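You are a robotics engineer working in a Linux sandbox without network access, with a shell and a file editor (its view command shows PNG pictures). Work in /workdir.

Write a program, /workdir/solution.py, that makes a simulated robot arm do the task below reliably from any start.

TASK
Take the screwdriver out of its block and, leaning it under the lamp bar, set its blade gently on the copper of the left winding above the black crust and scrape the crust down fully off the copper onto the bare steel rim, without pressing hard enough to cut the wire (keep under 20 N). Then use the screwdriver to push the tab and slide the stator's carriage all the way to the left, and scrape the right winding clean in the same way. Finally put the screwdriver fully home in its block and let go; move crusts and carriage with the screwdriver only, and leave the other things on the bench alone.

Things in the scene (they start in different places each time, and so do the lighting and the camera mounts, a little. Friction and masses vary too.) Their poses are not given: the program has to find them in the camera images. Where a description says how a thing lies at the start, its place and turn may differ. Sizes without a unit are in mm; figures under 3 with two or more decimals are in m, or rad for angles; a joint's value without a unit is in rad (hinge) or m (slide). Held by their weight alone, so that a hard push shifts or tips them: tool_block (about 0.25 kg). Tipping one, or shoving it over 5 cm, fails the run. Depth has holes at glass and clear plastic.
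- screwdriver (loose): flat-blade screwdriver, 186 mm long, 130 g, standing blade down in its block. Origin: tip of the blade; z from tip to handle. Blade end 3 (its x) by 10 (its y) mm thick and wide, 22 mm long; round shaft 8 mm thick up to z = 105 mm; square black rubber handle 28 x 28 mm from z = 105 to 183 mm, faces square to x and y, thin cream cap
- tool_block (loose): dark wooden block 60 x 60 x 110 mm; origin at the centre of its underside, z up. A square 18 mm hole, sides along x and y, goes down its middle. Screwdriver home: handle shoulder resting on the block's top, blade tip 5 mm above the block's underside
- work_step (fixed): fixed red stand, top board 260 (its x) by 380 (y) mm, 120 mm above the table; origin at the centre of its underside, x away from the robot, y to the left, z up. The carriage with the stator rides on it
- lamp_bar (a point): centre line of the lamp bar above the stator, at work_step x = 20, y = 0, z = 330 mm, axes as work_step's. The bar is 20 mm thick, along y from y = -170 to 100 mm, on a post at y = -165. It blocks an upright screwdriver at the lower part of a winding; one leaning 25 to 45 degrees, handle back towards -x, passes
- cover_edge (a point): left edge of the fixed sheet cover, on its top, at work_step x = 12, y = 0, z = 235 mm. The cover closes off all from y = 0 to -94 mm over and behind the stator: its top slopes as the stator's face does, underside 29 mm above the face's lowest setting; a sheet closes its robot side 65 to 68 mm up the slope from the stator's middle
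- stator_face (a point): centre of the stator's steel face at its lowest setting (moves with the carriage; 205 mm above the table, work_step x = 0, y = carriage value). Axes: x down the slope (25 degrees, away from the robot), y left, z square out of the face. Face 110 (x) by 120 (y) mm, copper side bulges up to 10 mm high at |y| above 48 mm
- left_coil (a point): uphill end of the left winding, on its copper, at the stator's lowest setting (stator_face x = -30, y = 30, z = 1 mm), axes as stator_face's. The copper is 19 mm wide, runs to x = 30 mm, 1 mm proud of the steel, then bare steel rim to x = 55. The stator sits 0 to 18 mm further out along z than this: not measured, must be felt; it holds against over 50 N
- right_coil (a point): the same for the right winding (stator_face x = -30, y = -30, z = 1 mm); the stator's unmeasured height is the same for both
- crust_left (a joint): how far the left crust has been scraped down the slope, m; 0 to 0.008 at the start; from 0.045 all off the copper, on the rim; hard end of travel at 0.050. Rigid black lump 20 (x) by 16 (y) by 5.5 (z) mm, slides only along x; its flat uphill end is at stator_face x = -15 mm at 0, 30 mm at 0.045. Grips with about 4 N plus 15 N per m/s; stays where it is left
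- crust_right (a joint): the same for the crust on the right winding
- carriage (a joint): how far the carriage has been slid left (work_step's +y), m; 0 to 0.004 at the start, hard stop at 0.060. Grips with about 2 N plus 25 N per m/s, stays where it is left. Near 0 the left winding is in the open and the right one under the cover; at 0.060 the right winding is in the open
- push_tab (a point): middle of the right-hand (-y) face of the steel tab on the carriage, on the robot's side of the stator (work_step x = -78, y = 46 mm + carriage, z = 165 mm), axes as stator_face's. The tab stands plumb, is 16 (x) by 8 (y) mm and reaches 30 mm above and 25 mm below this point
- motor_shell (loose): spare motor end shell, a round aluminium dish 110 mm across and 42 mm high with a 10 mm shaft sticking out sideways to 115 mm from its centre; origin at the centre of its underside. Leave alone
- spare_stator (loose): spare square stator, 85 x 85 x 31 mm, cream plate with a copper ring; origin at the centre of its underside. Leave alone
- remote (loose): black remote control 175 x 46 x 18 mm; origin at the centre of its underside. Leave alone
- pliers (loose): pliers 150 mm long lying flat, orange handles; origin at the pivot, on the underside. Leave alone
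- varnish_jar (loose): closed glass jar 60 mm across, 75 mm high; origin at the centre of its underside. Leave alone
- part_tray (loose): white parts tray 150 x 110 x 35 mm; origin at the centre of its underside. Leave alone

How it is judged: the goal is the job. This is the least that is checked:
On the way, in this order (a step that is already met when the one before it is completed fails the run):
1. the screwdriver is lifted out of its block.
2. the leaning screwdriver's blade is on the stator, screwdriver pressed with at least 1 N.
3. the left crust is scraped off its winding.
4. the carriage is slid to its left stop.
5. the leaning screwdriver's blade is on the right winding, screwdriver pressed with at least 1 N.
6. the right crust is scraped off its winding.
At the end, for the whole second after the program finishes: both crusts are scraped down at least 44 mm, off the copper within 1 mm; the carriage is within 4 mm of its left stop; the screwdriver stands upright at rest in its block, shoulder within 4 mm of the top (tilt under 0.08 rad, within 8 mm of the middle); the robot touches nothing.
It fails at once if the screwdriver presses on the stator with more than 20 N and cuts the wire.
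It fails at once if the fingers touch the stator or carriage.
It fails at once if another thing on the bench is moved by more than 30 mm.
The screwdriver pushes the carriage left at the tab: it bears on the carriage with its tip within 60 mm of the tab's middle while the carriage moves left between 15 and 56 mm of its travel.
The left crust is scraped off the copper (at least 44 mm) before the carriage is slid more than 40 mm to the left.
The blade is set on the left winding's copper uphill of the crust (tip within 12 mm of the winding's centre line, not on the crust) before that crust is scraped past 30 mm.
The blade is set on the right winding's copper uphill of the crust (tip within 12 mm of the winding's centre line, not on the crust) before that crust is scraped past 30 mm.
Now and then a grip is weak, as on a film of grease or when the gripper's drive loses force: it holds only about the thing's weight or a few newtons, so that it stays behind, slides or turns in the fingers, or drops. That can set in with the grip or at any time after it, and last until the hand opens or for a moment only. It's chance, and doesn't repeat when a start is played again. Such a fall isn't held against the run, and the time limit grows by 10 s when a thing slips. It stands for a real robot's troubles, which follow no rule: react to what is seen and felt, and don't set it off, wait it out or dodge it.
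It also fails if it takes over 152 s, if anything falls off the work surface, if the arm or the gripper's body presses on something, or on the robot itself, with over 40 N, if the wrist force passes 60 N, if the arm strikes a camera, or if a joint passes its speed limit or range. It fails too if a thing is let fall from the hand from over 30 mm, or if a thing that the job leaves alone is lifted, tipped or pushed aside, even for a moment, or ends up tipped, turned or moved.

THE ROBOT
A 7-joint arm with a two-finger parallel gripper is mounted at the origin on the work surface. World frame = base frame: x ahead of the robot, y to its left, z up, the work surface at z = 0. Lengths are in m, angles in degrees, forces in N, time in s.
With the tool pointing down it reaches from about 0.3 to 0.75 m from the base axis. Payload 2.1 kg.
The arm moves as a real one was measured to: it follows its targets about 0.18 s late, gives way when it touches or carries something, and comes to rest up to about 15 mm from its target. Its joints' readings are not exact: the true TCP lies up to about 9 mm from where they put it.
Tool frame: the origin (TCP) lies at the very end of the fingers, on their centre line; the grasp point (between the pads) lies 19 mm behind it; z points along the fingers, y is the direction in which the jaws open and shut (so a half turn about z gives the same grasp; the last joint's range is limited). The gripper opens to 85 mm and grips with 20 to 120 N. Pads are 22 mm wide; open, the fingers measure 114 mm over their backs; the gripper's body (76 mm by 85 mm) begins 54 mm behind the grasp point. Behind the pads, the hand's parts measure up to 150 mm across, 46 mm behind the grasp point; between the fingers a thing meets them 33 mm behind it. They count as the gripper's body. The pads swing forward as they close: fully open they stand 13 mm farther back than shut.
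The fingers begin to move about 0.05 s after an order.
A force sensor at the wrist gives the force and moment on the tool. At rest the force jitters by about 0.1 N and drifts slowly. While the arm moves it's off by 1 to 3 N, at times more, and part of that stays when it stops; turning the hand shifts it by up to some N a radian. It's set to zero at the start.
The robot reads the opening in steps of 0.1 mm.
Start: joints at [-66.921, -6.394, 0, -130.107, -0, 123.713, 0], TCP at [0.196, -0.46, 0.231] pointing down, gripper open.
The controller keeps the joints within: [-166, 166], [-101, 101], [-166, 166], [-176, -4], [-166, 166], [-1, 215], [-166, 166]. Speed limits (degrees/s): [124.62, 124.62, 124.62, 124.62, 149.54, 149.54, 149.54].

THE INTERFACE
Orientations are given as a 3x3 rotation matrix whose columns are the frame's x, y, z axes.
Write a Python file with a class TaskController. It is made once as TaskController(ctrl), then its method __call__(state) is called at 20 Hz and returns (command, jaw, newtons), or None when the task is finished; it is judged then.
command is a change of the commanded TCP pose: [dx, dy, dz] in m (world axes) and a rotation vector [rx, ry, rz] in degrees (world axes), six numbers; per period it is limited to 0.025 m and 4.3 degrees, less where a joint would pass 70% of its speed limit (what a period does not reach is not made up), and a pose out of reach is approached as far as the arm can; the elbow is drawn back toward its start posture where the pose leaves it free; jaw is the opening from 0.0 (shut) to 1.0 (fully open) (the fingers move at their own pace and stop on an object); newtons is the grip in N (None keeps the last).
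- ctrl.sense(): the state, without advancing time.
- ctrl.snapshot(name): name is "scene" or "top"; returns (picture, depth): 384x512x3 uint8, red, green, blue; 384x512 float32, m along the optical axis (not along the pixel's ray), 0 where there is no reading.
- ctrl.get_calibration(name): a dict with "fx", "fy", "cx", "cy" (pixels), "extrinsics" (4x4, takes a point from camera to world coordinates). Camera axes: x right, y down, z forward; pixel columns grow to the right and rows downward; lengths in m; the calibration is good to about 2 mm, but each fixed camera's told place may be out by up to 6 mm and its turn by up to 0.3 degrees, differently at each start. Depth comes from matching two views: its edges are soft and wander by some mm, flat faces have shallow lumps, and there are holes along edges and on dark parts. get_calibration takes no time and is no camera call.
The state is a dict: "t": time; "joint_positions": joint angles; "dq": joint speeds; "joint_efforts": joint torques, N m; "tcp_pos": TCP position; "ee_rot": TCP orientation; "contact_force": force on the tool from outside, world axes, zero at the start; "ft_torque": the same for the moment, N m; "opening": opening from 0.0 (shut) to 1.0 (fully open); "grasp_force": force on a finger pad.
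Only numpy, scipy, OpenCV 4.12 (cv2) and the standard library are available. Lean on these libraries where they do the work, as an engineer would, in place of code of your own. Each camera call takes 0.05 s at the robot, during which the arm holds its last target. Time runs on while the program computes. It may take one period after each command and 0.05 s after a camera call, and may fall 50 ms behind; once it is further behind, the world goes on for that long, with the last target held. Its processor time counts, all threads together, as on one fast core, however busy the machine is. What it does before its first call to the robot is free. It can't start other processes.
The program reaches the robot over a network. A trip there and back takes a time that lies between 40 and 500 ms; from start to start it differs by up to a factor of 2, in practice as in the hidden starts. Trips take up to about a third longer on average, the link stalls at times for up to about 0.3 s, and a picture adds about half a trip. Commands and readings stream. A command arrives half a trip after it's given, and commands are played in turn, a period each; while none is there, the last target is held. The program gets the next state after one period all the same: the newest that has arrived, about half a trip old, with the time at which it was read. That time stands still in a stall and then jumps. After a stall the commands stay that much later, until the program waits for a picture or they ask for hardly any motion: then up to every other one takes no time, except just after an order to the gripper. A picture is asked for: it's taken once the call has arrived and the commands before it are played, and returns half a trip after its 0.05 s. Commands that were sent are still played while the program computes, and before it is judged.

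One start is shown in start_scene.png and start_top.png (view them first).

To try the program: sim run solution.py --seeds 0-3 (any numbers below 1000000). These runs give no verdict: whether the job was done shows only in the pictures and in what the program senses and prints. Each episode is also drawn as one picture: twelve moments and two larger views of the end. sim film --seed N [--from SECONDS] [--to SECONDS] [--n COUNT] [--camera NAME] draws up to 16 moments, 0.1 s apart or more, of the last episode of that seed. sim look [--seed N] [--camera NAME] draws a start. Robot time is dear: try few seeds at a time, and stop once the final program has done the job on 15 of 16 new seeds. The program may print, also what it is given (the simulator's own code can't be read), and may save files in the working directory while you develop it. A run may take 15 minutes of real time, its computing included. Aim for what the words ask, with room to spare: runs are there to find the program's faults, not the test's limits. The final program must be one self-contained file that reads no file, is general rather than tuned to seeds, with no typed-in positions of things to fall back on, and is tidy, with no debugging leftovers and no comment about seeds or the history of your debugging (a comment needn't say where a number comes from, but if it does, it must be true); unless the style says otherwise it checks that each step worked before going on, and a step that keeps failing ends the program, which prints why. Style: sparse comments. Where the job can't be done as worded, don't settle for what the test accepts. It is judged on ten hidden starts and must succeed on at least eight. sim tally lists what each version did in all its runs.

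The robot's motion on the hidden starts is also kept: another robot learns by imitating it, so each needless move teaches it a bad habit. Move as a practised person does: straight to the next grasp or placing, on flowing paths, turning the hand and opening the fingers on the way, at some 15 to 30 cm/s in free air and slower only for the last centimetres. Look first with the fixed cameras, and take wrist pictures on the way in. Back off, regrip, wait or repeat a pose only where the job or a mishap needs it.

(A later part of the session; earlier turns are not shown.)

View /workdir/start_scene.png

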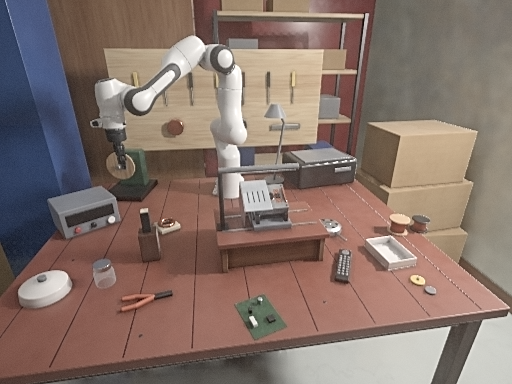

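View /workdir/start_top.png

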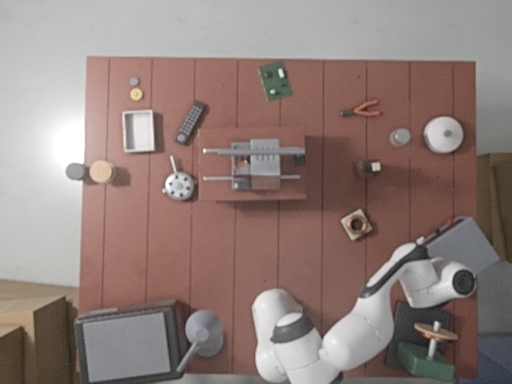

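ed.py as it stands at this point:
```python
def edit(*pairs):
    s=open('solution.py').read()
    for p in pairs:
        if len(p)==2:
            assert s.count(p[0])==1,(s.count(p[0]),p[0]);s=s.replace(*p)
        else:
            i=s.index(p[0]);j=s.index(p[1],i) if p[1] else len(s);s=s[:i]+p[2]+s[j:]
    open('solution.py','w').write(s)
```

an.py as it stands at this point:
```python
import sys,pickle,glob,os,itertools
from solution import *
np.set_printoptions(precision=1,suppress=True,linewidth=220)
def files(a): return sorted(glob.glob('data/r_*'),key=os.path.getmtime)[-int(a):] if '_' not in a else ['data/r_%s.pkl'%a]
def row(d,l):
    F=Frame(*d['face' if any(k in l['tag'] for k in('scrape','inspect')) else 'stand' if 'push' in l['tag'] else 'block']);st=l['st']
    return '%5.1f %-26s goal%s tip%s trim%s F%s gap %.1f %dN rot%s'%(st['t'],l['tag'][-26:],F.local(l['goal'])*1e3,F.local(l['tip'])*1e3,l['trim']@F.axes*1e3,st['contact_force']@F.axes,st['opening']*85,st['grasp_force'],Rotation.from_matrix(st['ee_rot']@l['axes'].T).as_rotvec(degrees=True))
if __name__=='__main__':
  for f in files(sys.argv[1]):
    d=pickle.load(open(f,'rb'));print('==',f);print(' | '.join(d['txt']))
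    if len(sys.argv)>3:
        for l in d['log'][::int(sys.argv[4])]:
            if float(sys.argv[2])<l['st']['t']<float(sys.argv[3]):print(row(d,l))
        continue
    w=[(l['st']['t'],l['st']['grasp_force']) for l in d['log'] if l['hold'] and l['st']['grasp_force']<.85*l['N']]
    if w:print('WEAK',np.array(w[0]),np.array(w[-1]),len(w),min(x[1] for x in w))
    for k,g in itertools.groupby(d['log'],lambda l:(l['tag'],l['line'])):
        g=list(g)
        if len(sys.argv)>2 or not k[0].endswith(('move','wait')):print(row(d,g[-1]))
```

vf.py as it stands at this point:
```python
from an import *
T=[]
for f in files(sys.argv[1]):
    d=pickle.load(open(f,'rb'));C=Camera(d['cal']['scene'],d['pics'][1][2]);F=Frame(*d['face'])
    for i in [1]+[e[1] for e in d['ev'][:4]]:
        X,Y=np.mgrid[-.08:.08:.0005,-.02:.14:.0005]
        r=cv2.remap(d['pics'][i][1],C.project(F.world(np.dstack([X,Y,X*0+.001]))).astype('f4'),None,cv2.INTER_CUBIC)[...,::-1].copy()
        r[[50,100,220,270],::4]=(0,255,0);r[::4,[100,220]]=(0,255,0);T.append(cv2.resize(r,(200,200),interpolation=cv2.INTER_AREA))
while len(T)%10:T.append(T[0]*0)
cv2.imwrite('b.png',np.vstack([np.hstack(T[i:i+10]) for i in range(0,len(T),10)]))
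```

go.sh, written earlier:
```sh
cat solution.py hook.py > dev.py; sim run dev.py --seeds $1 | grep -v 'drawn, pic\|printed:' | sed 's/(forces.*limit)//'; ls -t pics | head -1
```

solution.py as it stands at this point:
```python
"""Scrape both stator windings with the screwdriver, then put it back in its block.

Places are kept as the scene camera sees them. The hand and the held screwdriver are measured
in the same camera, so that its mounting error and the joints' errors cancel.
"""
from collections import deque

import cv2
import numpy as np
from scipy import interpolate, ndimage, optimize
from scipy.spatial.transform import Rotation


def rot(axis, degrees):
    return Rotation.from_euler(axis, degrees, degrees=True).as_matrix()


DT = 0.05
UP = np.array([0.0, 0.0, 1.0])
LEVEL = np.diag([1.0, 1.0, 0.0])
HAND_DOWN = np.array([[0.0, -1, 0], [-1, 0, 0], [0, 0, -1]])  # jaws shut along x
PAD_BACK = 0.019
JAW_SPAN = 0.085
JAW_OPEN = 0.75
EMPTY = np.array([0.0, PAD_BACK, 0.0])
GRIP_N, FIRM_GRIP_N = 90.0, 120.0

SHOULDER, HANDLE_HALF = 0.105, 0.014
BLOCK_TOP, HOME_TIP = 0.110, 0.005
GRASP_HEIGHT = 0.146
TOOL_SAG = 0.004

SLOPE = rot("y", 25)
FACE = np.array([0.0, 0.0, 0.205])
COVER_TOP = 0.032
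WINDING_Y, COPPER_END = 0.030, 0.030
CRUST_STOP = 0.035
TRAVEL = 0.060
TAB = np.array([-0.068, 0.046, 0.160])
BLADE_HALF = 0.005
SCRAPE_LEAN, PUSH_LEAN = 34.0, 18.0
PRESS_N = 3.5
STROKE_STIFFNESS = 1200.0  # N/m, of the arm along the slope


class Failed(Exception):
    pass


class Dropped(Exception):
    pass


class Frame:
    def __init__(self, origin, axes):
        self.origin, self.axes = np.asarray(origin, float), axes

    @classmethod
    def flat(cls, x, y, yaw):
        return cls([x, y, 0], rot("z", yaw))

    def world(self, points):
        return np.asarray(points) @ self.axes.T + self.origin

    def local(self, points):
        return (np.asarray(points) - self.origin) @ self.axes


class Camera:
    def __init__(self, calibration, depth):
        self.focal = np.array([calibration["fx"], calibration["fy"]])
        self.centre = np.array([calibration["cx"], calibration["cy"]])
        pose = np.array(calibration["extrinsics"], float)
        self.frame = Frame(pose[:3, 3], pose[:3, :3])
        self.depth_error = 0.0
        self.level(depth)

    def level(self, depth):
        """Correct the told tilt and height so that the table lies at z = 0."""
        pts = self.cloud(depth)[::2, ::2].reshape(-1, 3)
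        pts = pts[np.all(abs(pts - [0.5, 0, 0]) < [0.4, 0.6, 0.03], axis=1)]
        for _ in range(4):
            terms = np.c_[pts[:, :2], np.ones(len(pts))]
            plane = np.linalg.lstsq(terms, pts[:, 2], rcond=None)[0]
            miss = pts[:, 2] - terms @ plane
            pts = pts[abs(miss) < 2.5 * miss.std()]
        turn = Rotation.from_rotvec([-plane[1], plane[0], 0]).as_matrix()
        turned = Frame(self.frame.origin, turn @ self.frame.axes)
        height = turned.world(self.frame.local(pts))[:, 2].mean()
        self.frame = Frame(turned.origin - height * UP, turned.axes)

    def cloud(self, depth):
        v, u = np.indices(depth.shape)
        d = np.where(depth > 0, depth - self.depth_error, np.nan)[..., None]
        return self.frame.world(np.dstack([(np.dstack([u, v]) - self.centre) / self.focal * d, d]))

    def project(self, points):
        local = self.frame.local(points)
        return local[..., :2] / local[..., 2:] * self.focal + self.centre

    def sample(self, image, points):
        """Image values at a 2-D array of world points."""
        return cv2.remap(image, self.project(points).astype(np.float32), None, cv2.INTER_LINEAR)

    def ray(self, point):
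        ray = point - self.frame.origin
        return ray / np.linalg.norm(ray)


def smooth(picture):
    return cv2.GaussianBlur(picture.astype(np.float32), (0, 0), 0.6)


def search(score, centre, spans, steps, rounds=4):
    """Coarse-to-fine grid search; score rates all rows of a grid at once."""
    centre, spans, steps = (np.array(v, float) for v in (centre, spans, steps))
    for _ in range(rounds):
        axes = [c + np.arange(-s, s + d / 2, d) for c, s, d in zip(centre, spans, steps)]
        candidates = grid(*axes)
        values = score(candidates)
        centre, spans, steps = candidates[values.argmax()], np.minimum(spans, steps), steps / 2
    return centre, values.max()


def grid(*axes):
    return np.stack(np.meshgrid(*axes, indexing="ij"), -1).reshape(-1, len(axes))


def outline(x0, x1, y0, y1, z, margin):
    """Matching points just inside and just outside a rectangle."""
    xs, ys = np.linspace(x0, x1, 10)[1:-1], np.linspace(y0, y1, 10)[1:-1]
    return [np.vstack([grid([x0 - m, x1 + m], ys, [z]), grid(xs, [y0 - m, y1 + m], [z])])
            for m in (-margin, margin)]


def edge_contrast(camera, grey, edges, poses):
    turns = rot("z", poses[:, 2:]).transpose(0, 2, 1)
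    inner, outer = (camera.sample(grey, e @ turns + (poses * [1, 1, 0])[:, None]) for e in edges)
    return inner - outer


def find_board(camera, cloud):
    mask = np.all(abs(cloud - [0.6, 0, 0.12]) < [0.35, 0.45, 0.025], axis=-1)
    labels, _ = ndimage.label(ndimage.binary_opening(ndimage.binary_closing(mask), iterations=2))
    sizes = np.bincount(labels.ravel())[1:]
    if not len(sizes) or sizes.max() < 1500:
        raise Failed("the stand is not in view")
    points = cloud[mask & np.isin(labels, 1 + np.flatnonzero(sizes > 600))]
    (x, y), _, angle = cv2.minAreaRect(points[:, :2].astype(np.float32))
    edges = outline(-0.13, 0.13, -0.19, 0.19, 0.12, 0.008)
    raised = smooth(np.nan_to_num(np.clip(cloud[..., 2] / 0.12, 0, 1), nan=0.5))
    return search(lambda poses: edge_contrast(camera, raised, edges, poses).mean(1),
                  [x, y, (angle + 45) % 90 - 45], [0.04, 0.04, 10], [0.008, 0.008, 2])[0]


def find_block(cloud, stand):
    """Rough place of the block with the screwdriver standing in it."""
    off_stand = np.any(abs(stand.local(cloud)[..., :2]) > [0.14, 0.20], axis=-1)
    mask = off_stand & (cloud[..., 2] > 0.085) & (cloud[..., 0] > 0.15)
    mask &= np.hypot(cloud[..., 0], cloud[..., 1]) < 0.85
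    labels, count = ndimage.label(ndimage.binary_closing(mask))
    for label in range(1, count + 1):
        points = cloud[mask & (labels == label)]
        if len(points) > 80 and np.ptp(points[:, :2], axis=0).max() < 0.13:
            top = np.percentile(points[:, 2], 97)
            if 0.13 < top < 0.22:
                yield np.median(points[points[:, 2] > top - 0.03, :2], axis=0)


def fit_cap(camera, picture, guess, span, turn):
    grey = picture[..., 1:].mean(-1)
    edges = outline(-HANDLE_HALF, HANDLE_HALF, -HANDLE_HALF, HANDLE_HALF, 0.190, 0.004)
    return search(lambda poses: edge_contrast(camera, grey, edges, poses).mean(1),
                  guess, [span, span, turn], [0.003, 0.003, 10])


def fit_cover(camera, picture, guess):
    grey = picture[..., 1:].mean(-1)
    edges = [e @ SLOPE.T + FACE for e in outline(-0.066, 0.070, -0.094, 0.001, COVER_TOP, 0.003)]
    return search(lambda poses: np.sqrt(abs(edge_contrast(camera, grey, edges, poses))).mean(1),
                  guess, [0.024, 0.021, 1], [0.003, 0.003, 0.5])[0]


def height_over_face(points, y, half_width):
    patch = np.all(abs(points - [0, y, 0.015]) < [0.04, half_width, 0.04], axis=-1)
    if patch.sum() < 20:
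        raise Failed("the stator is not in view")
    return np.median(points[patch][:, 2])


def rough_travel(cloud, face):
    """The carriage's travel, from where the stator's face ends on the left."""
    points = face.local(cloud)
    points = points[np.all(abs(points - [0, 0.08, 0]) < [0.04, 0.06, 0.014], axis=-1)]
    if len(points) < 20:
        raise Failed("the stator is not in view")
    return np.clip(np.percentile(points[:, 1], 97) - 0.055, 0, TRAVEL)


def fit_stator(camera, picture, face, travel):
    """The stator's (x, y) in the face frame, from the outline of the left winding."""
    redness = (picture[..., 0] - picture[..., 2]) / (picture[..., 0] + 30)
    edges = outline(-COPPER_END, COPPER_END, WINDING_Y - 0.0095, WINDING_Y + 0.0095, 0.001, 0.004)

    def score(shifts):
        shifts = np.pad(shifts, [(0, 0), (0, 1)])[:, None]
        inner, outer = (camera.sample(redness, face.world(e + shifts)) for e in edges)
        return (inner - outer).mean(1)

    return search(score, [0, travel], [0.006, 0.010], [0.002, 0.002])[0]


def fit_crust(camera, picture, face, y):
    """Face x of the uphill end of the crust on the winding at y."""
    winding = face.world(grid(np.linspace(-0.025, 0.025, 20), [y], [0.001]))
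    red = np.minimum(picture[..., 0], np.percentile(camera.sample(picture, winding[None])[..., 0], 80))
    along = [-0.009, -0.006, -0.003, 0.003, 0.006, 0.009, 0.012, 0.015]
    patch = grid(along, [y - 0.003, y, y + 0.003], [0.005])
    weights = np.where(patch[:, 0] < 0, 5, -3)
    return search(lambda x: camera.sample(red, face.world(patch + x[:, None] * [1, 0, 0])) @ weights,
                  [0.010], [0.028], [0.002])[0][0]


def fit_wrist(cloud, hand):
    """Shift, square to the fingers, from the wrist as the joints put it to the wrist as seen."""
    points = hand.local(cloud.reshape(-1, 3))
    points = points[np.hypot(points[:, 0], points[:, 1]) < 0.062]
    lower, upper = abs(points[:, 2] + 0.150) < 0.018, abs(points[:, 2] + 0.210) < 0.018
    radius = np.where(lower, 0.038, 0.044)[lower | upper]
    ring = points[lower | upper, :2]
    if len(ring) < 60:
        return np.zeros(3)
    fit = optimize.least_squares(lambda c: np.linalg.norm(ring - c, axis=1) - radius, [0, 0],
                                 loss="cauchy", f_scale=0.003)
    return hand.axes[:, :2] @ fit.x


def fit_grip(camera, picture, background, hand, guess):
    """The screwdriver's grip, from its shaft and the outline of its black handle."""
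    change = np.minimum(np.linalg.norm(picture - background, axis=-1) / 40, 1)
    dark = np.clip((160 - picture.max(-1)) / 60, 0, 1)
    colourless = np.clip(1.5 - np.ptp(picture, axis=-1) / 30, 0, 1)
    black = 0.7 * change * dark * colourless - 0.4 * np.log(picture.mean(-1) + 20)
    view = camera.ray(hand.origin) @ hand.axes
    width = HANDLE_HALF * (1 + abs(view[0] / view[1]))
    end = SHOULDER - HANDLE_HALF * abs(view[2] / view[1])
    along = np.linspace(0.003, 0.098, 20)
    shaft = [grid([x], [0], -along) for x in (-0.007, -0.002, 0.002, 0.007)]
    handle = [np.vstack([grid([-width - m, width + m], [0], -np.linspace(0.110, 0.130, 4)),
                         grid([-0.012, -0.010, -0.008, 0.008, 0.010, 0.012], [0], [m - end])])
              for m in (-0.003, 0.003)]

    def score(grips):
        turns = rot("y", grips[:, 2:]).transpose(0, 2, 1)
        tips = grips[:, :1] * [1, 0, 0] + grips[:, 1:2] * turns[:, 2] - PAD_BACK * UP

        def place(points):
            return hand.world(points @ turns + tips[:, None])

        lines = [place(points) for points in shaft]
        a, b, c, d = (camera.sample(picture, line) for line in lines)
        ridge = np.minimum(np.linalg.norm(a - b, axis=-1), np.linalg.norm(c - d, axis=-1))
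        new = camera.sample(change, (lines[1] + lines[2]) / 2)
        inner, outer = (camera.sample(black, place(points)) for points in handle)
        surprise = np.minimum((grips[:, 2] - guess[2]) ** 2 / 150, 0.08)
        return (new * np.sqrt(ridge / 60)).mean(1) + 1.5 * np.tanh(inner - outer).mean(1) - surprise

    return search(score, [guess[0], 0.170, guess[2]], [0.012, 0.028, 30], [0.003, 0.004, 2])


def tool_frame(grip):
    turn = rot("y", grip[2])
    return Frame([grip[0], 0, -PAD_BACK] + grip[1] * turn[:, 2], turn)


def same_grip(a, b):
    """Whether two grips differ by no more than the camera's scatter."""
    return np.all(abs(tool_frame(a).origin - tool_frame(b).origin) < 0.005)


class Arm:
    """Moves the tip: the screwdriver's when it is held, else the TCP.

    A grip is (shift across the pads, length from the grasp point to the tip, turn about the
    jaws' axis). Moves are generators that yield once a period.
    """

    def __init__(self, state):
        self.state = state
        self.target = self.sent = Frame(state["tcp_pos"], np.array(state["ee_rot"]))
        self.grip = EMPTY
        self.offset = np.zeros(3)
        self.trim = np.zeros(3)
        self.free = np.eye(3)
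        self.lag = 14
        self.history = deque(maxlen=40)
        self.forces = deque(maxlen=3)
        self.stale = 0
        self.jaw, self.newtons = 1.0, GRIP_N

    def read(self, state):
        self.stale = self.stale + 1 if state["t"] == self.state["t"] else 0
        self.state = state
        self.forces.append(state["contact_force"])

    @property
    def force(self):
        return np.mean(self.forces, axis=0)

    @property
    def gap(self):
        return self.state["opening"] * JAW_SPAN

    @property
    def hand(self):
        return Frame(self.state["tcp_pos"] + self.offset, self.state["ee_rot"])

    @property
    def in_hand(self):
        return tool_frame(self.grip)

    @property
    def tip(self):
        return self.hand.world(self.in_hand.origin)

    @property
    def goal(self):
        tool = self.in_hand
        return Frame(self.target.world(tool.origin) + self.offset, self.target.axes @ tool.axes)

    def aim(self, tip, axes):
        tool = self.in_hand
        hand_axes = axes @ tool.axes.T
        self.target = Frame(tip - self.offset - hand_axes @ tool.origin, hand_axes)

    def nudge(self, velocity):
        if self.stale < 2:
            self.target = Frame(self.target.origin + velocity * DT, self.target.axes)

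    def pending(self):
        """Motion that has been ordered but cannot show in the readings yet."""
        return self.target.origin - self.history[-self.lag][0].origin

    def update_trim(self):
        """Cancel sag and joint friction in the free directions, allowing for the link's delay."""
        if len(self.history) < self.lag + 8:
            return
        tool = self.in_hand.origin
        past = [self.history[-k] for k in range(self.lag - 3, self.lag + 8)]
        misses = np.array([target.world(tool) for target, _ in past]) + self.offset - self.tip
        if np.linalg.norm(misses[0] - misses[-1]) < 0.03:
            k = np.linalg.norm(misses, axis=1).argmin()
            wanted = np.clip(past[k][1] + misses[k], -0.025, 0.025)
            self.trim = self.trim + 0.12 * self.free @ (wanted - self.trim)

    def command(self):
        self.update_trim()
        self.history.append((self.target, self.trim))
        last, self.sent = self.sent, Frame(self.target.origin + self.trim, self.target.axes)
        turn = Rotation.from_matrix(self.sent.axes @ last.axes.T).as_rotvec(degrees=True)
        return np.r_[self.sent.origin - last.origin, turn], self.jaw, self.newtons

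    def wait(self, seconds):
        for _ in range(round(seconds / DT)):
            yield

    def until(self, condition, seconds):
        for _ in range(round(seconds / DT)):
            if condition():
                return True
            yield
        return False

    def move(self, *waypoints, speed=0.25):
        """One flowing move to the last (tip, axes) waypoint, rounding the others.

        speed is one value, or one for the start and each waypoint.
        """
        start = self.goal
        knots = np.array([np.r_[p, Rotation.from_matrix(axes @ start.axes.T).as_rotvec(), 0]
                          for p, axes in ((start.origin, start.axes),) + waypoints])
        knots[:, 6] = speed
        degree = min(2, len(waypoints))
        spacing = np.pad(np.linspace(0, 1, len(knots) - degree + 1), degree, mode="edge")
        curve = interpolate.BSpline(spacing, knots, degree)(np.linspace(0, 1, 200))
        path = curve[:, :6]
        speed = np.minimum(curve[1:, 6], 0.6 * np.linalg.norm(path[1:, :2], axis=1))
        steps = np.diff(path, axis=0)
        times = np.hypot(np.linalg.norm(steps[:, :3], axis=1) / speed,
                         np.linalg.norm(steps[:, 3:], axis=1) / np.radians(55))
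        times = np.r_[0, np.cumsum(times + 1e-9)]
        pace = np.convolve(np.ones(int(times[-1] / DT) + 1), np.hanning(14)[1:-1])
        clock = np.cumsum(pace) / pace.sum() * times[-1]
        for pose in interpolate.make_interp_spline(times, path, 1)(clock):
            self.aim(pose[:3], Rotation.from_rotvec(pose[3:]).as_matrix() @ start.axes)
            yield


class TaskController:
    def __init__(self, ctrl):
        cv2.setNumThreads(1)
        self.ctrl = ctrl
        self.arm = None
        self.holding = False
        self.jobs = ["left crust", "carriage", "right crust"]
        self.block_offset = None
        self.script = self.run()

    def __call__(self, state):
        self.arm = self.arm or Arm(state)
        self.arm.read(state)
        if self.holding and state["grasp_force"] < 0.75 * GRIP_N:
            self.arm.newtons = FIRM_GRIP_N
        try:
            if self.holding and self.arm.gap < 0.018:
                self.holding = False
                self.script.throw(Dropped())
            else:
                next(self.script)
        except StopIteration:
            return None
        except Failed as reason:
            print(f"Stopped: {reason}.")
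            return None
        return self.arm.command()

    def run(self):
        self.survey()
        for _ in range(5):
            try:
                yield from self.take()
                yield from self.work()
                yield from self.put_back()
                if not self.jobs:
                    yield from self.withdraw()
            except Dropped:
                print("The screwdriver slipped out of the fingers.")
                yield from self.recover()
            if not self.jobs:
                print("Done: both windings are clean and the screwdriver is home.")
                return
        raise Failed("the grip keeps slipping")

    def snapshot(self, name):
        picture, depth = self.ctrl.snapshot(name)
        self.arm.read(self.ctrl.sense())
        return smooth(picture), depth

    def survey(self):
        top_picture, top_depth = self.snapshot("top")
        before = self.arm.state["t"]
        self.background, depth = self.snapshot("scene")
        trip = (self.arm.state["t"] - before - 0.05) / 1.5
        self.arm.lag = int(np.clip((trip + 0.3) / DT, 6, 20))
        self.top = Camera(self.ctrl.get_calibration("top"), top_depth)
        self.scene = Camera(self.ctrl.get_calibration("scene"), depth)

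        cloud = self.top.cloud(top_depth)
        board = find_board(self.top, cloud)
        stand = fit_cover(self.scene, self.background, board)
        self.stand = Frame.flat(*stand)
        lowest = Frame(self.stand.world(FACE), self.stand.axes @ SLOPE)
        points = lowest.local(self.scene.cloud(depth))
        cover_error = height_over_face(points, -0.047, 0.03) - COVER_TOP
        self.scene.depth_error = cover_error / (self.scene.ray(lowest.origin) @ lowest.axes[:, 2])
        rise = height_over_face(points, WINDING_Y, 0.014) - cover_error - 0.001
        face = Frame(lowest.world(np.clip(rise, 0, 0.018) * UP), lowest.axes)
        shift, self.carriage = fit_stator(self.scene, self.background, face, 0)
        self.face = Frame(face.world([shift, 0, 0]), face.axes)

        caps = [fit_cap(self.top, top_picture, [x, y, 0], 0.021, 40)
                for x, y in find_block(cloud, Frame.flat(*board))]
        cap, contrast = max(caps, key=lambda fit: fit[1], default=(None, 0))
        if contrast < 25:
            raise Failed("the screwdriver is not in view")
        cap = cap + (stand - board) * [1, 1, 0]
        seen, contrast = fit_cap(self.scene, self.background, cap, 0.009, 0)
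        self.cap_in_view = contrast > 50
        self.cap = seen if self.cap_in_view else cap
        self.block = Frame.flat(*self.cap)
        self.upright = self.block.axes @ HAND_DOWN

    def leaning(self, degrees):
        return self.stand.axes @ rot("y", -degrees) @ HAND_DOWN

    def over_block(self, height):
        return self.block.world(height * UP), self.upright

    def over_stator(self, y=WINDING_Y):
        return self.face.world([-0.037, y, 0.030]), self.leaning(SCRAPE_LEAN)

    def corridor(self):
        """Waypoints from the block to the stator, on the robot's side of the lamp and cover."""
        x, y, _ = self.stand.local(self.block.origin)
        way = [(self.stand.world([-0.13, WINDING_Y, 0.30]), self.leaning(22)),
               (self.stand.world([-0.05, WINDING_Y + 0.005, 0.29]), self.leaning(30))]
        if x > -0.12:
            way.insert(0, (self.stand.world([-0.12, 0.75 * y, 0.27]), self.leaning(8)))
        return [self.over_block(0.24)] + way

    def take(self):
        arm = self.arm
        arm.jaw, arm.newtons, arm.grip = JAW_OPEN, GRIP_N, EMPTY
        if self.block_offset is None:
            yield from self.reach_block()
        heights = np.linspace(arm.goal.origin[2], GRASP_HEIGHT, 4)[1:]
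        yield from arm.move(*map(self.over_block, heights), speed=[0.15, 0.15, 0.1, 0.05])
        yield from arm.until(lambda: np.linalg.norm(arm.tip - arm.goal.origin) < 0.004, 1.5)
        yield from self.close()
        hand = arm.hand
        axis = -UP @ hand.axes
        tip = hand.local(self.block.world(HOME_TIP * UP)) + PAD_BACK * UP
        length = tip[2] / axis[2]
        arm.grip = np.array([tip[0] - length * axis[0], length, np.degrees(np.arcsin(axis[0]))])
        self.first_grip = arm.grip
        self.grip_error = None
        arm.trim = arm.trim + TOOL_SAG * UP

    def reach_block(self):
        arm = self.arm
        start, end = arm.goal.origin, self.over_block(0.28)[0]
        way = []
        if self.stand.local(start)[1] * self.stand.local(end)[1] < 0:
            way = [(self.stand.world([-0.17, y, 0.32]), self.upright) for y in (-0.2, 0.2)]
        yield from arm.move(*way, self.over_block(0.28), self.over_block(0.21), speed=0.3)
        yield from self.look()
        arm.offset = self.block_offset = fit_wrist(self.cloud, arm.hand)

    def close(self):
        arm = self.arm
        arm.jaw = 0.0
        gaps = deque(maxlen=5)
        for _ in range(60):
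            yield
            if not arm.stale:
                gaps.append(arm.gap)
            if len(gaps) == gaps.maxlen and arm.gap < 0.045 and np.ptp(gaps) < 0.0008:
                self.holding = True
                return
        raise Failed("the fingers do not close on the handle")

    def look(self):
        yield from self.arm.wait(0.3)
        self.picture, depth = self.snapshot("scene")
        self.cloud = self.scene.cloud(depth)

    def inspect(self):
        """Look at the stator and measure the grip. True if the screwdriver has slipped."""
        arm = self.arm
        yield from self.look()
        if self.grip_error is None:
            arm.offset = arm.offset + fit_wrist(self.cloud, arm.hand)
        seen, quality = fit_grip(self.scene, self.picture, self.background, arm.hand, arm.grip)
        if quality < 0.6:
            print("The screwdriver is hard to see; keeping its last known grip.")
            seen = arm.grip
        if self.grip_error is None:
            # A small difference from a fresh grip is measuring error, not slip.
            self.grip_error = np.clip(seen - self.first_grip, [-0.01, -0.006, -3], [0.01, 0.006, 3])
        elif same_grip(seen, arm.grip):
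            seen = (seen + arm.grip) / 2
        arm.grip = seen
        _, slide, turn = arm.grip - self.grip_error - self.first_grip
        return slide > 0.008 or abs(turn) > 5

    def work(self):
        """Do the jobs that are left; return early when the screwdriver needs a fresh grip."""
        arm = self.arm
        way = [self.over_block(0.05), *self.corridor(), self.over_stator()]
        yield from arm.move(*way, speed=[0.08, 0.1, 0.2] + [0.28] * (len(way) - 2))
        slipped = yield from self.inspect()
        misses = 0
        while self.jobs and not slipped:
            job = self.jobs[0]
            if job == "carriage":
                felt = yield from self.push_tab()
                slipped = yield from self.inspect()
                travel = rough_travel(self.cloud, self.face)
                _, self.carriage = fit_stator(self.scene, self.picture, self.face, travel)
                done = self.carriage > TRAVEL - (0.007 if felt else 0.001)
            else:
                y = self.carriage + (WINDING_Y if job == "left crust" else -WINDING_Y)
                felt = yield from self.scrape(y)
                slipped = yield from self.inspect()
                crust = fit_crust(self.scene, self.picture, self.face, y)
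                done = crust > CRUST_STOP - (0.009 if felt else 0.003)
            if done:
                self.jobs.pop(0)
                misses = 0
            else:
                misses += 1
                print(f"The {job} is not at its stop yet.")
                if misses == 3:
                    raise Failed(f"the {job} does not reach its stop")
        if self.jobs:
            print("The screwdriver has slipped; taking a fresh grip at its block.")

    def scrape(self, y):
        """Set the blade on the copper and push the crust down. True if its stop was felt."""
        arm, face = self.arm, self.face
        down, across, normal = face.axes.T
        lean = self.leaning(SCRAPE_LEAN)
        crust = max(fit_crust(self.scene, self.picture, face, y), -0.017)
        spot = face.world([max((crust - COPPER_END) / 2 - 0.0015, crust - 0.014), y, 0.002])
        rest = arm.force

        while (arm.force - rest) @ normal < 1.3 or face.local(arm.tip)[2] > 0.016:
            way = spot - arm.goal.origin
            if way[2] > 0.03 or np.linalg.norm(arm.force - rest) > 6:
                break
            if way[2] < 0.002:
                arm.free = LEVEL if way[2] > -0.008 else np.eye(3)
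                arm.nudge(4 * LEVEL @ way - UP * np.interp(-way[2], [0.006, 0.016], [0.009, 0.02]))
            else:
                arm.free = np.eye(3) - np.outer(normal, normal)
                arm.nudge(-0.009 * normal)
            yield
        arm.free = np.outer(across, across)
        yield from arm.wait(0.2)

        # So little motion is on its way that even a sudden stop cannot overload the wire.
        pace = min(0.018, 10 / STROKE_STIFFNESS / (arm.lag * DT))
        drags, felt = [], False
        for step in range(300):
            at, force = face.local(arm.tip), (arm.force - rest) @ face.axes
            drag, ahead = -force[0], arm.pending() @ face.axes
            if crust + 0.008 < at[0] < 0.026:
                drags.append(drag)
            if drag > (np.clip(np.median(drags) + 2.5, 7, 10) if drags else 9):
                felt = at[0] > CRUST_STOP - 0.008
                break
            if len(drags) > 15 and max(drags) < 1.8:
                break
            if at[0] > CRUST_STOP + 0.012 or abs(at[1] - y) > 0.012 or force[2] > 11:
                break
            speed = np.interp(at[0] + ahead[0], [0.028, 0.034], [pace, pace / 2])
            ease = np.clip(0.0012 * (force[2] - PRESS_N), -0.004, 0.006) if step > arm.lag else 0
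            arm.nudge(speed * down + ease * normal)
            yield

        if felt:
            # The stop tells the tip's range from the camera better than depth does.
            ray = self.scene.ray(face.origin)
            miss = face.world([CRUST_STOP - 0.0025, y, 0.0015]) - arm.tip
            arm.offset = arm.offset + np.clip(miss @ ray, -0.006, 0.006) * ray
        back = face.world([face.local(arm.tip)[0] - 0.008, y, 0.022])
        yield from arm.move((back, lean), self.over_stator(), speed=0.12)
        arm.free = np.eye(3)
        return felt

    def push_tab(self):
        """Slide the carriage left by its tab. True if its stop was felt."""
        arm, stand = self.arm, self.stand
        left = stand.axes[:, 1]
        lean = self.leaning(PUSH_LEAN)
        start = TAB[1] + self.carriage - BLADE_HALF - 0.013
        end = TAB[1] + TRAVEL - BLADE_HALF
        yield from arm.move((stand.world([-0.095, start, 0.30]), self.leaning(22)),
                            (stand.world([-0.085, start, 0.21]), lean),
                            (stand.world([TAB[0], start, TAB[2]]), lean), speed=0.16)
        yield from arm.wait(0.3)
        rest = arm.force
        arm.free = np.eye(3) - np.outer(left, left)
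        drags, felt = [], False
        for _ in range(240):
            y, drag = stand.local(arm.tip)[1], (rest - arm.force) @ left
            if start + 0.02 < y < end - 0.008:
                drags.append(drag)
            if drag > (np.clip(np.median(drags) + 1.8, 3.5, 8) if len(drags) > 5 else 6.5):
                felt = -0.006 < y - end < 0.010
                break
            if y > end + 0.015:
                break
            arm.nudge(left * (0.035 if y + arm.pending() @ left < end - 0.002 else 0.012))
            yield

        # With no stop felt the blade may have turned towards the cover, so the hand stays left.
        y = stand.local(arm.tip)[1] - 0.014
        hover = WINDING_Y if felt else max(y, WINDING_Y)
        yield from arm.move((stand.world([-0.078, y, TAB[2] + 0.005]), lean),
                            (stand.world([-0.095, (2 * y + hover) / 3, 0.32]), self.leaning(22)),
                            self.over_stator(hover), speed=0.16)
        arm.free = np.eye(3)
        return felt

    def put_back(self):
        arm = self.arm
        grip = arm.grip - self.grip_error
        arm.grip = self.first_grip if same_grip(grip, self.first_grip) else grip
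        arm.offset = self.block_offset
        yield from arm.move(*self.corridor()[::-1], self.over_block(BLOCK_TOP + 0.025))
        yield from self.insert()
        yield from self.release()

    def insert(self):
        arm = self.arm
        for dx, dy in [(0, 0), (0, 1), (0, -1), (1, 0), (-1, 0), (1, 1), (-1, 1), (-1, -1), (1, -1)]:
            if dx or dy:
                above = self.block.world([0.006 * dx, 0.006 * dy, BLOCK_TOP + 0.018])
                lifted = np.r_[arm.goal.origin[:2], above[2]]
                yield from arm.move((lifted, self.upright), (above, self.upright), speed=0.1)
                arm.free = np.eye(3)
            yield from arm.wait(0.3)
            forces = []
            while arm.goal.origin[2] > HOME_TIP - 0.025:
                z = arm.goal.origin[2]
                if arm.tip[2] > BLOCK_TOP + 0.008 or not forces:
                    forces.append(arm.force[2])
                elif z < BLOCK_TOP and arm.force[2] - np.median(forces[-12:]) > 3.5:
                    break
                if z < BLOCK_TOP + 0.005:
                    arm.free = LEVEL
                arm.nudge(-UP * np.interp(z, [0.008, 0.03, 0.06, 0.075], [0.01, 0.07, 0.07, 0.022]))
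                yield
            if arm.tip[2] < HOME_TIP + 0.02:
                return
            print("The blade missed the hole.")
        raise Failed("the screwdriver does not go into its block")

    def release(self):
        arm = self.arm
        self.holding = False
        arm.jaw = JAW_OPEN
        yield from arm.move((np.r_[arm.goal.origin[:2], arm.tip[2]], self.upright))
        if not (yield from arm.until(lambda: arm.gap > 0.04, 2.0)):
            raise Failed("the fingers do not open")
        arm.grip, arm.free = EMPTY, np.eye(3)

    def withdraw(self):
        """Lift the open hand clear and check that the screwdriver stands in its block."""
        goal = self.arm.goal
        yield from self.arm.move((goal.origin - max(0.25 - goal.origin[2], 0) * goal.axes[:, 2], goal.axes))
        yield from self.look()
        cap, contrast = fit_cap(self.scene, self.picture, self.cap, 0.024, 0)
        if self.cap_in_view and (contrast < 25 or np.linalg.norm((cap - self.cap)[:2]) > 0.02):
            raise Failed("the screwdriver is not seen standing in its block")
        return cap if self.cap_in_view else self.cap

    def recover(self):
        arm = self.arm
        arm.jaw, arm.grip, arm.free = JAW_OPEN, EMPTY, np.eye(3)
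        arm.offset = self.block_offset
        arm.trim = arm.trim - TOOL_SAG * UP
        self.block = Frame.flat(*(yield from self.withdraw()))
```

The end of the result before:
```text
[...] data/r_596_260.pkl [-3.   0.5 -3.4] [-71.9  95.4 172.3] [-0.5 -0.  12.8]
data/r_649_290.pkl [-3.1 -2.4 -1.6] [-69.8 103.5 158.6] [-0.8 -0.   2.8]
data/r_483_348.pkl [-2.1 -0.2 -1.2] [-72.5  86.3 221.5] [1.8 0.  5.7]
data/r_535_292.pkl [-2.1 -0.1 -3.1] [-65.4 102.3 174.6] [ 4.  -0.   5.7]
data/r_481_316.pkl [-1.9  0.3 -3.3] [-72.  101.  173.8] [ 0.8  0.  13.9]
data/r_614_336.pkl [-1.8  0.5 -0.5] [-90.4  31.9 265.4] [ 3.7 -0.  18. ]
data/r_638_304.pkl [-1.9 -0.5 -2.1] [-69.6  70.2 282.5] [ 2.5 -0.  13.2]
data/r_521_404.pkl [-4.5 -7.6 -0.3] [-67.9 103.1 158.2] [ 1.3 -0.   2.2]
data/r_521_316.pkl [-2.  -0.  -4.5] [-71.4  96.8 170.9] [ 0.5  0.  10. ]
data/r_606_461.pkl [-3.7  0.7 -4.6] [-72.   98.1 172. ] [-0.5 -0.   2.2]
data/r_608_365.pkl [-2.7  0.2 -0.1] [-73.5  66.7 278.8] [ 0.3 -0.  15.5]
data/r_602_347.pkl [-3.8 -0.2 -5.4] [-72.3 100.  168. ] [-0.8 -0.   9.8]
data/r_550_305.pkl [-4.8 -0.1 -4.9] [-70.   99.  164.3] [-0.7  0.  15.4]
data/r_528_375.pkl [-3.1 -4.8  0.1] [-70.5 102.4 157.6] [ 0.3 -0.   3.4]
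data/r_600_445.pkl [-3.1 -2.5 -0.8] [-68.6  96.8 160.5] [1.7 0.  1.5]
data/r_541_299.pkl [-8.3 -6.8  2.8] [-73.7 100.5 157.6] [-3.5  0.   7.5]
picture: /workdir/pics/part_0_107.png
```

```bash
cd /workdir; python3 - <<'E'
from ed import edit
edit(("[-0.068, 0.046, 0.160])","[-0.072, 0.046, 0.171])  # where the tip meets the tab"),
("[-0.078, y, TAB[2] + 0.005]","[-0.080, y, TAB[2] + 0.005]"),("[-0.085, start, 0.21]","[-0.085, start, 0.215]"),
("        self.face = Frame(face.world([shift, 0, 0]), face.axes)\n","        self.face = Frame(face.world([shift, 0, 0]), face.axes)\n        self.stand = Frame(self.stand.origin + shift * face.axes[:, 0], self.stand.axes)\n        self.carriage_start = self.carriage\n"),
("done = self.carriage > TRAVEL - (0.007 if felt else 0.001)","done = self.carriage > (TRAVEL - 0.007 if felt else self.carriage_start + TRAVEL - 0.002)"),
("class Frame:","class WeakGrip(Exception):\n    pass\n\n\nclass Frame:"),
("        if self.holding and state[\"grasp","        except StopIteration",'''        trouble = self.watch_grip()
        try:
            if trouble:
                self.script.throw(trouble)
            else:
                next(self.script)
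'''),
("    def run(self):",'''    def watch_grip(self):
        arm = self.arm
        if not self.holding:
            return None
        if arm.gap < 0.018:
            self.holding = False
            return Dropped()
        self.in_block = self.in_block and arm.goal.origin[2] < BLOCK_TOP - 0.04
        if arm.state["grasp_force"] < 0.7 * GRIP_N:
            arm.newtons = FIRM_GRIP_N
            if self.in_block and self.regrips < 3:
                self.in_block = False
                self.regrips += 1
                return WeakGrip()
        return None

    def run(self):'''),
("        self.holding = False\n        self.jobs","        self.holding = self.in_block = False\n        self.regrips = 0\n        self.jobs"),
("                self.holding = True\n                return","                return"),
("        arm.trim = arm.trim + TOOL_SAG * UP\n","        self.holding = self.in_block = True\n        arm.trim = arm.trim + TOOL_SAG * UP\n"),
("            except Dropped:",'''            except WeakGrip:
                print("The grip is weak; gripping again.")
                self.holding = False
                yield from self.arm.move(self.over_block(HOME_TIP), speed=0.1)
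                yield from self.release(HOME_TIP)
            except Dropped:'''),
("for _ in range(5):","for _ in range(7):"),
("    def release(self):","    def release(self, height):"),("arm.goal.origin[:2], arm.tip[2]]","arm.goal.origin[:2], height]"),
("        yield from self.release()","        yield from self.release(arm.tip[2])"),
("            forces = []\n","            forces, patience = [], 20\n"),
("                arm.nudge(-UP * np.interp(z,","""                astray = np.linalg.norm(LEVEL @ (arm.tip - arm.goal.origin)) > 0.0035
                if astray and patience and BLOCK_TOP < z < BLOCK_TOP + 0.005:
                    patience -= 1
                else:
                    arm.nudge(-UP * np.interp(z,"""),
)
E
cat > sm.sh <<'E'
python3 an.py $1 |grep -v 'take/\|release\|^ *[0-9.]*    \|stator \['| sed 's/ rot.*//; s/goal.*tip/tip/; s/trim.*F\[/F[/; s/  */ /g; s/gap.*//; s/work.//' | awk '/^==/{printf "\n"}{printf "%s",$0}'; echo
E
sh go.sh 200-207; sh sm.sh 8
```

```text
seed 200: ran (61.32 s, 0.62 s of it while the program computed)
  peaks : {'wrist_N': 12.27, 'joint_speed': 0.52}
    id 523_375 lag 12 stand [ 0.524  0.126 -0.001] block [0.546 0.376 0.   ]
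    Done: both windings are clean and the screwdriver is home.
seed 201: ran (61.11 s, 0.53 s of it while the program computed)
  peaks : {'wrist_N': 10.72, 'joint_speed': 0.4}
    id 580_344 lag 14 stand [0.58  0.032 0.   ] block [0.39  0.344 0.   ]
    Done: both windings are clean and the screwdriver is home.
seed 202: ran (65.38 s, 0.53 s of it while the program computed)
  peaks : {'wrist_N': 12.29, 'joint_speed': 0.42}
    id 491_432 lag 15 stand [ 0.492  0.098 -0.   ] block [ 0.439 -0.432  0.   ]
    Done: both windings are clean and the screwdriver is home.
seed 203: ran (56.97 s, 0.53 s of it while the program computed)
  peaks : {'wrist_N': 11.83, 'joint_speed': 0.52}
    id 538_254 lag 11 stand [ 0.539 -0.03   0.   ] block [0.56  0.255 0.   ]
    Done: both windings are clean and the screwdriver is home.
seed 204: ran (65.19 s, 0.47 s of it while the program computed)
  peaks : {'wrist_N': 12.68, 'joint_speed': 0.37}
    id 615_360 lag 15 stand [ 0.615 -0.026  0.   ] block [0.358 0.361 0.   ]
    Done: both windings are clean and the screwdriver is home.
seed 205: ran (68.61 s, 0.43 s of it while the program computed)
  peaks : {'wrist_N': 12.8, 'joint_speed': 0.53}
    id 505_444 lag 16 stand [ 0.506  0.073 -0.001] block [0.457 0.445 0.   ]
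    Done: both windings are clean and the screwdriver is home.
seed 206: ran (58.89 s, 0.51 s of it while the program computed)
  peaks : {'wrist_N': 11.37, 'joint_speed': 0.39}
    id 597_408 lag 13 stand [ 0.598 -0.058  0.   ] block [ 0.397 -0.409  0.   ]
    Done: both windings are clean and the screwdriver is home.
seed 207: ran (57.73 s, 0.51 s of it while the program computed)
  peaks : {'wrist_N': 11.98, 'joint_speed': 0.49}
    id 494_424 lag 11 stand [ 0.495  0.108 -0.002] block [ 0.503 -0.424  0.   ]
    Done: both windings are clean and the screwdriver is home.
8 run
film_48_207.png

== data/r_538_254.pkl 17.2 scrape tip[-20.9 30.8 5. ] F[ 0.4 0.1 -0.5]  22.2 scrape tip[34.3 31.3 4.4] F[-7.9 0.2 2.3]  29.8 push_tab tip[-73.3 102. 168.9] F[-1. -5.5 -0.2]  36.0 scrape tip[-21.5 27.4 2.6] F[ 0.5 0.2 -0.5]  41.0 scrape tip[31.7 29.3 1.9] F[-8.5 -0.3 2.8]  52.7 put_back/insert tip[ 0.7 -0.7 5.2] F[-1.1 -0.3 2.4] 
== data/r_580_344.pkl 16.9 scrape tip[-21.3 28.8 2.2] F[ 0.6 0.2 -0.7]  23.1 scrape tip[32. 28.6 1.4] F[-6.2 0.7 2.3]  30.9 push_tab tip[-73.3 102.4 168.4] F[-1.6 -4.9 -0.7]  37.8 scrape tip[-23.2 26. 2.2] F[ 0.9 0.2 -0.1]  44.5 scrape tip[32.3 27.6 1.6] F[-6.9 -0. 2.8]  56.9 put_back/insert tip[0.5 0.3 5.4] F[-0.6 -0.3 2.5] 
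== data/r_491_432.pkl 17.5 scrape tip[-17.5 22.5 1.7] F[ 0.3 -0.1 0.1]  24.0 scrape tip[33.4 22.1 1. ] F[-7.3 0.1 3.2]  32.4 push_tab tip[-74.6 102.6 168.1] F[-0.3 -6. -0.4]  39.9 scrape tip[-18.4 24.7 2.2] F[-0. -0.1 1.1]  46.5 scrape tip[31.6 25.3 1.5] F[-7.4 -0.9 4. ]  60.8 put_back/insert tip[ 0. -0.4 5.2] F[-0.7 1.2 2.4] 
== data/r_523_375.pkl 18.2 scrape tip[-21.6 30. 1.7] F[ 0.6 -0.2 -0.3]  23.9 scrape tip[31.3 31.2 0.9] F[-7.4 -0.8 3.3]  32.6 push_tab tip[-72. 104.8 170. ] F[-0.2 -4.9 -1.8]  39.8 scrape tip[-22.1 27.3 1.8] F[ 0.5 -0.2 -0.1]  45.7 scrape tip[33.5 26.3 1.1] F[-7. -1. 2.6]  57.1 put_back/insert tip[-0. 0.2 5.4] F[-1.1 -0.6 1.9] 
== data/r_615_360.pkl 19.1 scrape tip[-19.9 31.2 1. ] F[ 0.1 -0.2 1.1]  26.2 scrape tip[31.3 29.6 0.3] F[-7.7 0.6 3.8]  34.2 push_tab tip[-74.6 99.7 168.4] F[-2. -4.9 -0.8]  41.5 scrape tip[-17.8 27.9 2.6] F[0.4 0.2 0.4]  48.3 scrape tip[32.2 28.4 1.9] F[-7.2 -0.5 3.1]  60.8 put_back/insert tip[0.3 0.3 5.3] F[-0.9 -1.1 2.3] 
== data/r_494_424.pkl 15.8 scrape tip[-17.1 32.6 2. ] F[-0.2 -0.3 0.4]  20.7 scrape tip[34.8 34.6 1.2] F[-7.7 -0.9 3.4]  28.2 push_tab tip[-73.9 102.6 168.9] F[-1.3 -6.1 -0.8]  35.0 scrape tip[-20.2 27.8 2.9] F[-0.3 -0.4 -0. ]  40.0 scrape tip[32.1 28.3 2.1] F[-8.4 -0.4 3.4]  53.7 put_back/insert tip[ 0.1 -0. 5.2] F[-1.1 0.5 2.3] 
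== data/r_597_408.pkl 15.9 scrape tip[-17.6 28.7 5.1] F[-0.1 0.1 0.6]  22.4 scrape tip[36.5 29. 4.4] F[-7.2 -0.3 3.3]  30.2 push_tab tip[-73.7 99.6 168.5] F[-1.2 -4.8 -0.4]  36.8 scrape tip[-20.1 26.1 2.6] F[0.6 0.2 0.3]  42.7 scrape tip[31.7 27.2 1.9] F[-7. -0.2 2.9]  54.7 put_back/insert tip[1.3 0.2 5.3] F[-0.2 1.5 3. ] 
== data/r_505_444.pkl 20.0 scrape tip[-21.7 29.8 3.2] F[ 0.5 -0.3 -0.1]  27.4 scrape tip[32.6 29.9 2.3] F[-7.1 0. 3. ]  36.1 push_tab tip[-72.3 105.1 169.2] F[-0.2 -5.2 -1.5]  43.5 scrape tip[-23.3 26.6 2.4] F[ 0.5 -0.1 0.4]  51.7 scrape tip[32.5 26.9 1.7] F[-7.8 -1. 3.4]  64.0 put_back/insert tip[-0.3 0.3 5.3] F[-0.6 -0.8 2.4]
```

```bash
cd /workdir; python3 an.py 491_432 | head -2; python3 vf.py 8; cat > inj.py <<'E'
_U=TaskController
class TaskController(_U):
    def __call__(s,st):
        r=super().__call__(st)
        if r is not None and s.regrips==0:return r[0],r[1],20
        return r
E
cat solution.py hook.py inj.py > fault.py; sim run fault.py --seeds 107-107; sh sm.sh 1
```

View /workdir/b.png

```text
== data/r_491_432.pkl
1.4 stator [ 1.  -7.8] | 1.4 cap [ 436.5 -435.8   16.2] q=92 | 1.4 cap [ 439.5 -432.    16.2] q=95 | 4.1 wrist [-3.2  2.7  0. ] | 14.0 wrist [-1.9 -0.4 -1.2] | 14.0 grip [ -2.9 158.5   0.9] q=1.40 | 14.0 crust -7.3 | 26.7 grip [ -3.6 155.    1.1] q=1.46 | 26.7 crust 35.0 | 35.5 grip [ -1.8 157.    0. ] q=1.45 | 35.5 stator [ 6.  55.2] | 35.5 crust -7.8 | 49.0 grip [ -4.  154.5   0.8] q=1.36 | 49.0 crust 32.0 | 63.8 cap [ 442.8 -433.9   16.2] q=80
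seed 107: ran (66.53 s, 0.53 s of it while the program computed)
  peaks (forces smoothed over 0.04 s; joint_speed as a share of its limit): {'wrist_N': 12.17, 'joint_speed': 0.4}
  printed:
    id 538_299 lag 14 stand [ 0.538 -0.011  0.001] block [ 0.361 -0.299  0.   ]
    The grip is weak; gripping again.
    The blade missed the hole.
    Done: both windings are clean and the screwdriver is home.
seed 107 drawn, picture: /workdir/pics/film_49_107.png
1 run

== data/r_538_299.pklWEAK [ 7.4 21.3] [ 7.4 21.3] 1 21.31253957748413 18.6 scrape tip[-19.9 28.1 4.2] F[0.6 0.3 0.6]  25.6 scrape tip[36.7 28.7 3.6] F[-6.9 -0.1 3.7]  34.1 push_tab tip[-74.9 103.9 168.1] F[-1.1 -5.1 -0.3]  41.2 scrape tip[-20.6 27.4 2.5] F[ 0.5 -0.2 0.5]  47.1 scrape tip[31.9 28.1 1.9] F[-7. 0.6 3.2]  54.9 put_back/insert tip[ -1.3 -0.6 112.3] F[-0.4 0.9 2.7]  62.0 put_back/insert tip[0.7 5.6 8.3] F[-0.4 1.3 3. ]
```

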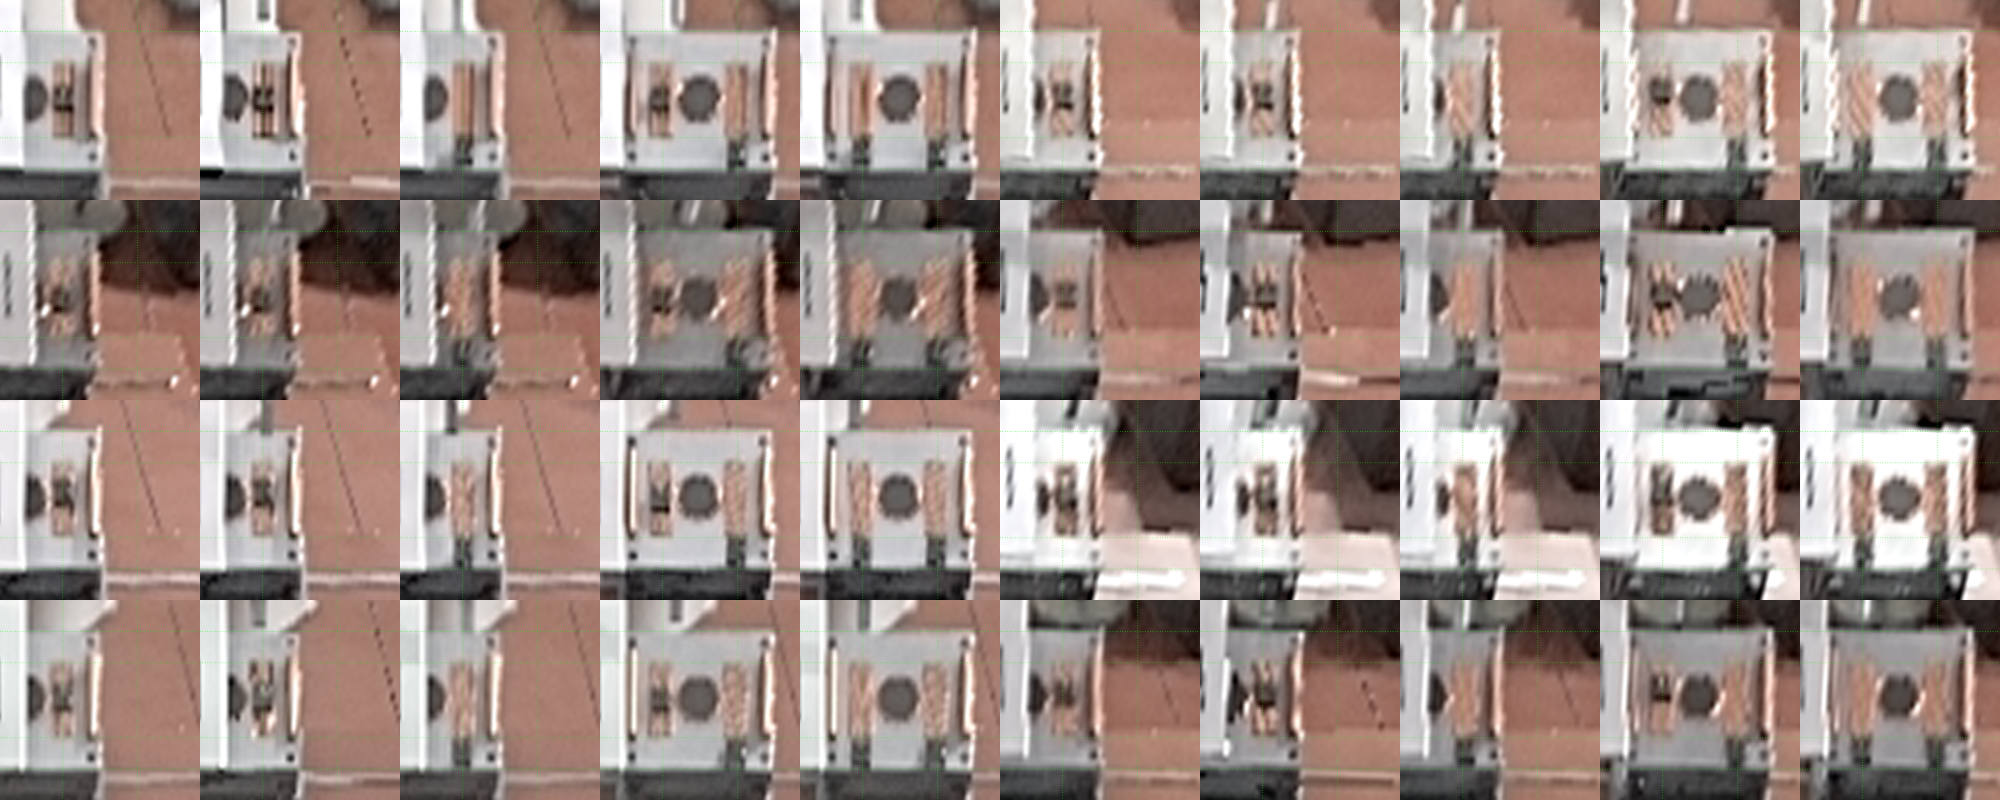

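```bash
cd /workdir; python3 - <<'E'
from ed import edit
edit(("shift, self.carriage = fit_stator(self.scene, self.background","shift, travel = fit_stator(self.scene, self.background"),
("self.carriage_start = self.carriage\n","self.carriage = self.carriage_start = np.clip(travel, -0.002, 0.004)\n"),
("self.carriage_start + TRAVEL - 0.002)\n","self.carriage_start + TRAVEL - 0.002)\n                if done:\n                    self.carriage = np.clip(self.carriage, TRAVEL - 0.003, TRAVEL + 0.001)\n"),
("self.top = Camera","top = Camera"),("self.top.cloud","top.cloud"),("find_board(self.top","find_board(top"),("fit_cap(self.top","fit_cap(top"))
E
sim run solution.py --seeds 300-307 | sed 's/(forces.*limit)//' | grep -v printed:
```

```text
seed 300: ran (68.83 s, 0.45 s of it while the program computed)
  peaks : {'wrist_N': 12.09, 'joint_speed': 0.37}
    Done: both windings are clean and the screwdriver is home.
seed 301: ran (54.55 s, 0.45 s of it while the program computed)
  peaks : {'wrist_N': 9.77, 'joint_speed': 0.36}
    Done: both windings are clean and the screwdriver is home.
seed 302: ran (69.32 s, 0.46 s of it while the program computed)
  peaks : {'wrist_N': 11.96, 'joint_speed': 0.36}
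    The grip is weak; gripping again.
    Done: both windings are clean and the screwdriver is home.
seed 303: ran (58.66 s, 0.47 s of it while the program computed)
  peaks : {'wrist_N': 11.12, 'joint_speed': 0.38}
    Done: both windings are clean and the screwdriver is home.
seed 304: ran (68.74 s, 0.36 s of it while the program computed)
  peaks : {'wrist_N': 12.72, 'joint_speed': 0.39}
    The grip is weak; gripping again.
    Done: both windings are clean and the screwdriver is home.
seed 305: ran (62.05 s, 0.4 s of it while the program computed)
  peaks : {'wrist_N': 11.6, 'joint_speed': 0.36}
    Done: both windings are clean and the screwdriver is home.
seed 306: ran (62.66 s, 0.41 s of it while the program computed)
  peaks : {'wrist_N': 11.45, 'joint_speed': 0.41}
    Done: both windings are clean and the screwdriver is home.
seed 307: ran (59.28 s, 0.4 s of it while the program computed)
  peaks : {'wrist_N': 11.41, 'joint_speed': 0.39}
    The blade missed the hole.
    Done: both windings are clean and the screwdriver is home.
seed 300 drawn, picture: /workdir/pics/film_57_300.png
seed 301 drawn, picture: /workdir/pics/film_57_301.png
seed 302 drawn, picture: /workdir/pics/film_57_302.png
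seed 303 drawn, picture: /workdir/pics/film_57_303.png
seed 304 drawn, picture: /workdir/pics/film_57_304.png
seed 305 drawn, picture: /workdir/pics/film_57_305.png
seed 306 drawn, picture: /workdir/pics/film_57_306.png
seed 307 drawn, picture: /workdir/pics/film_57_307.png
8 run
```

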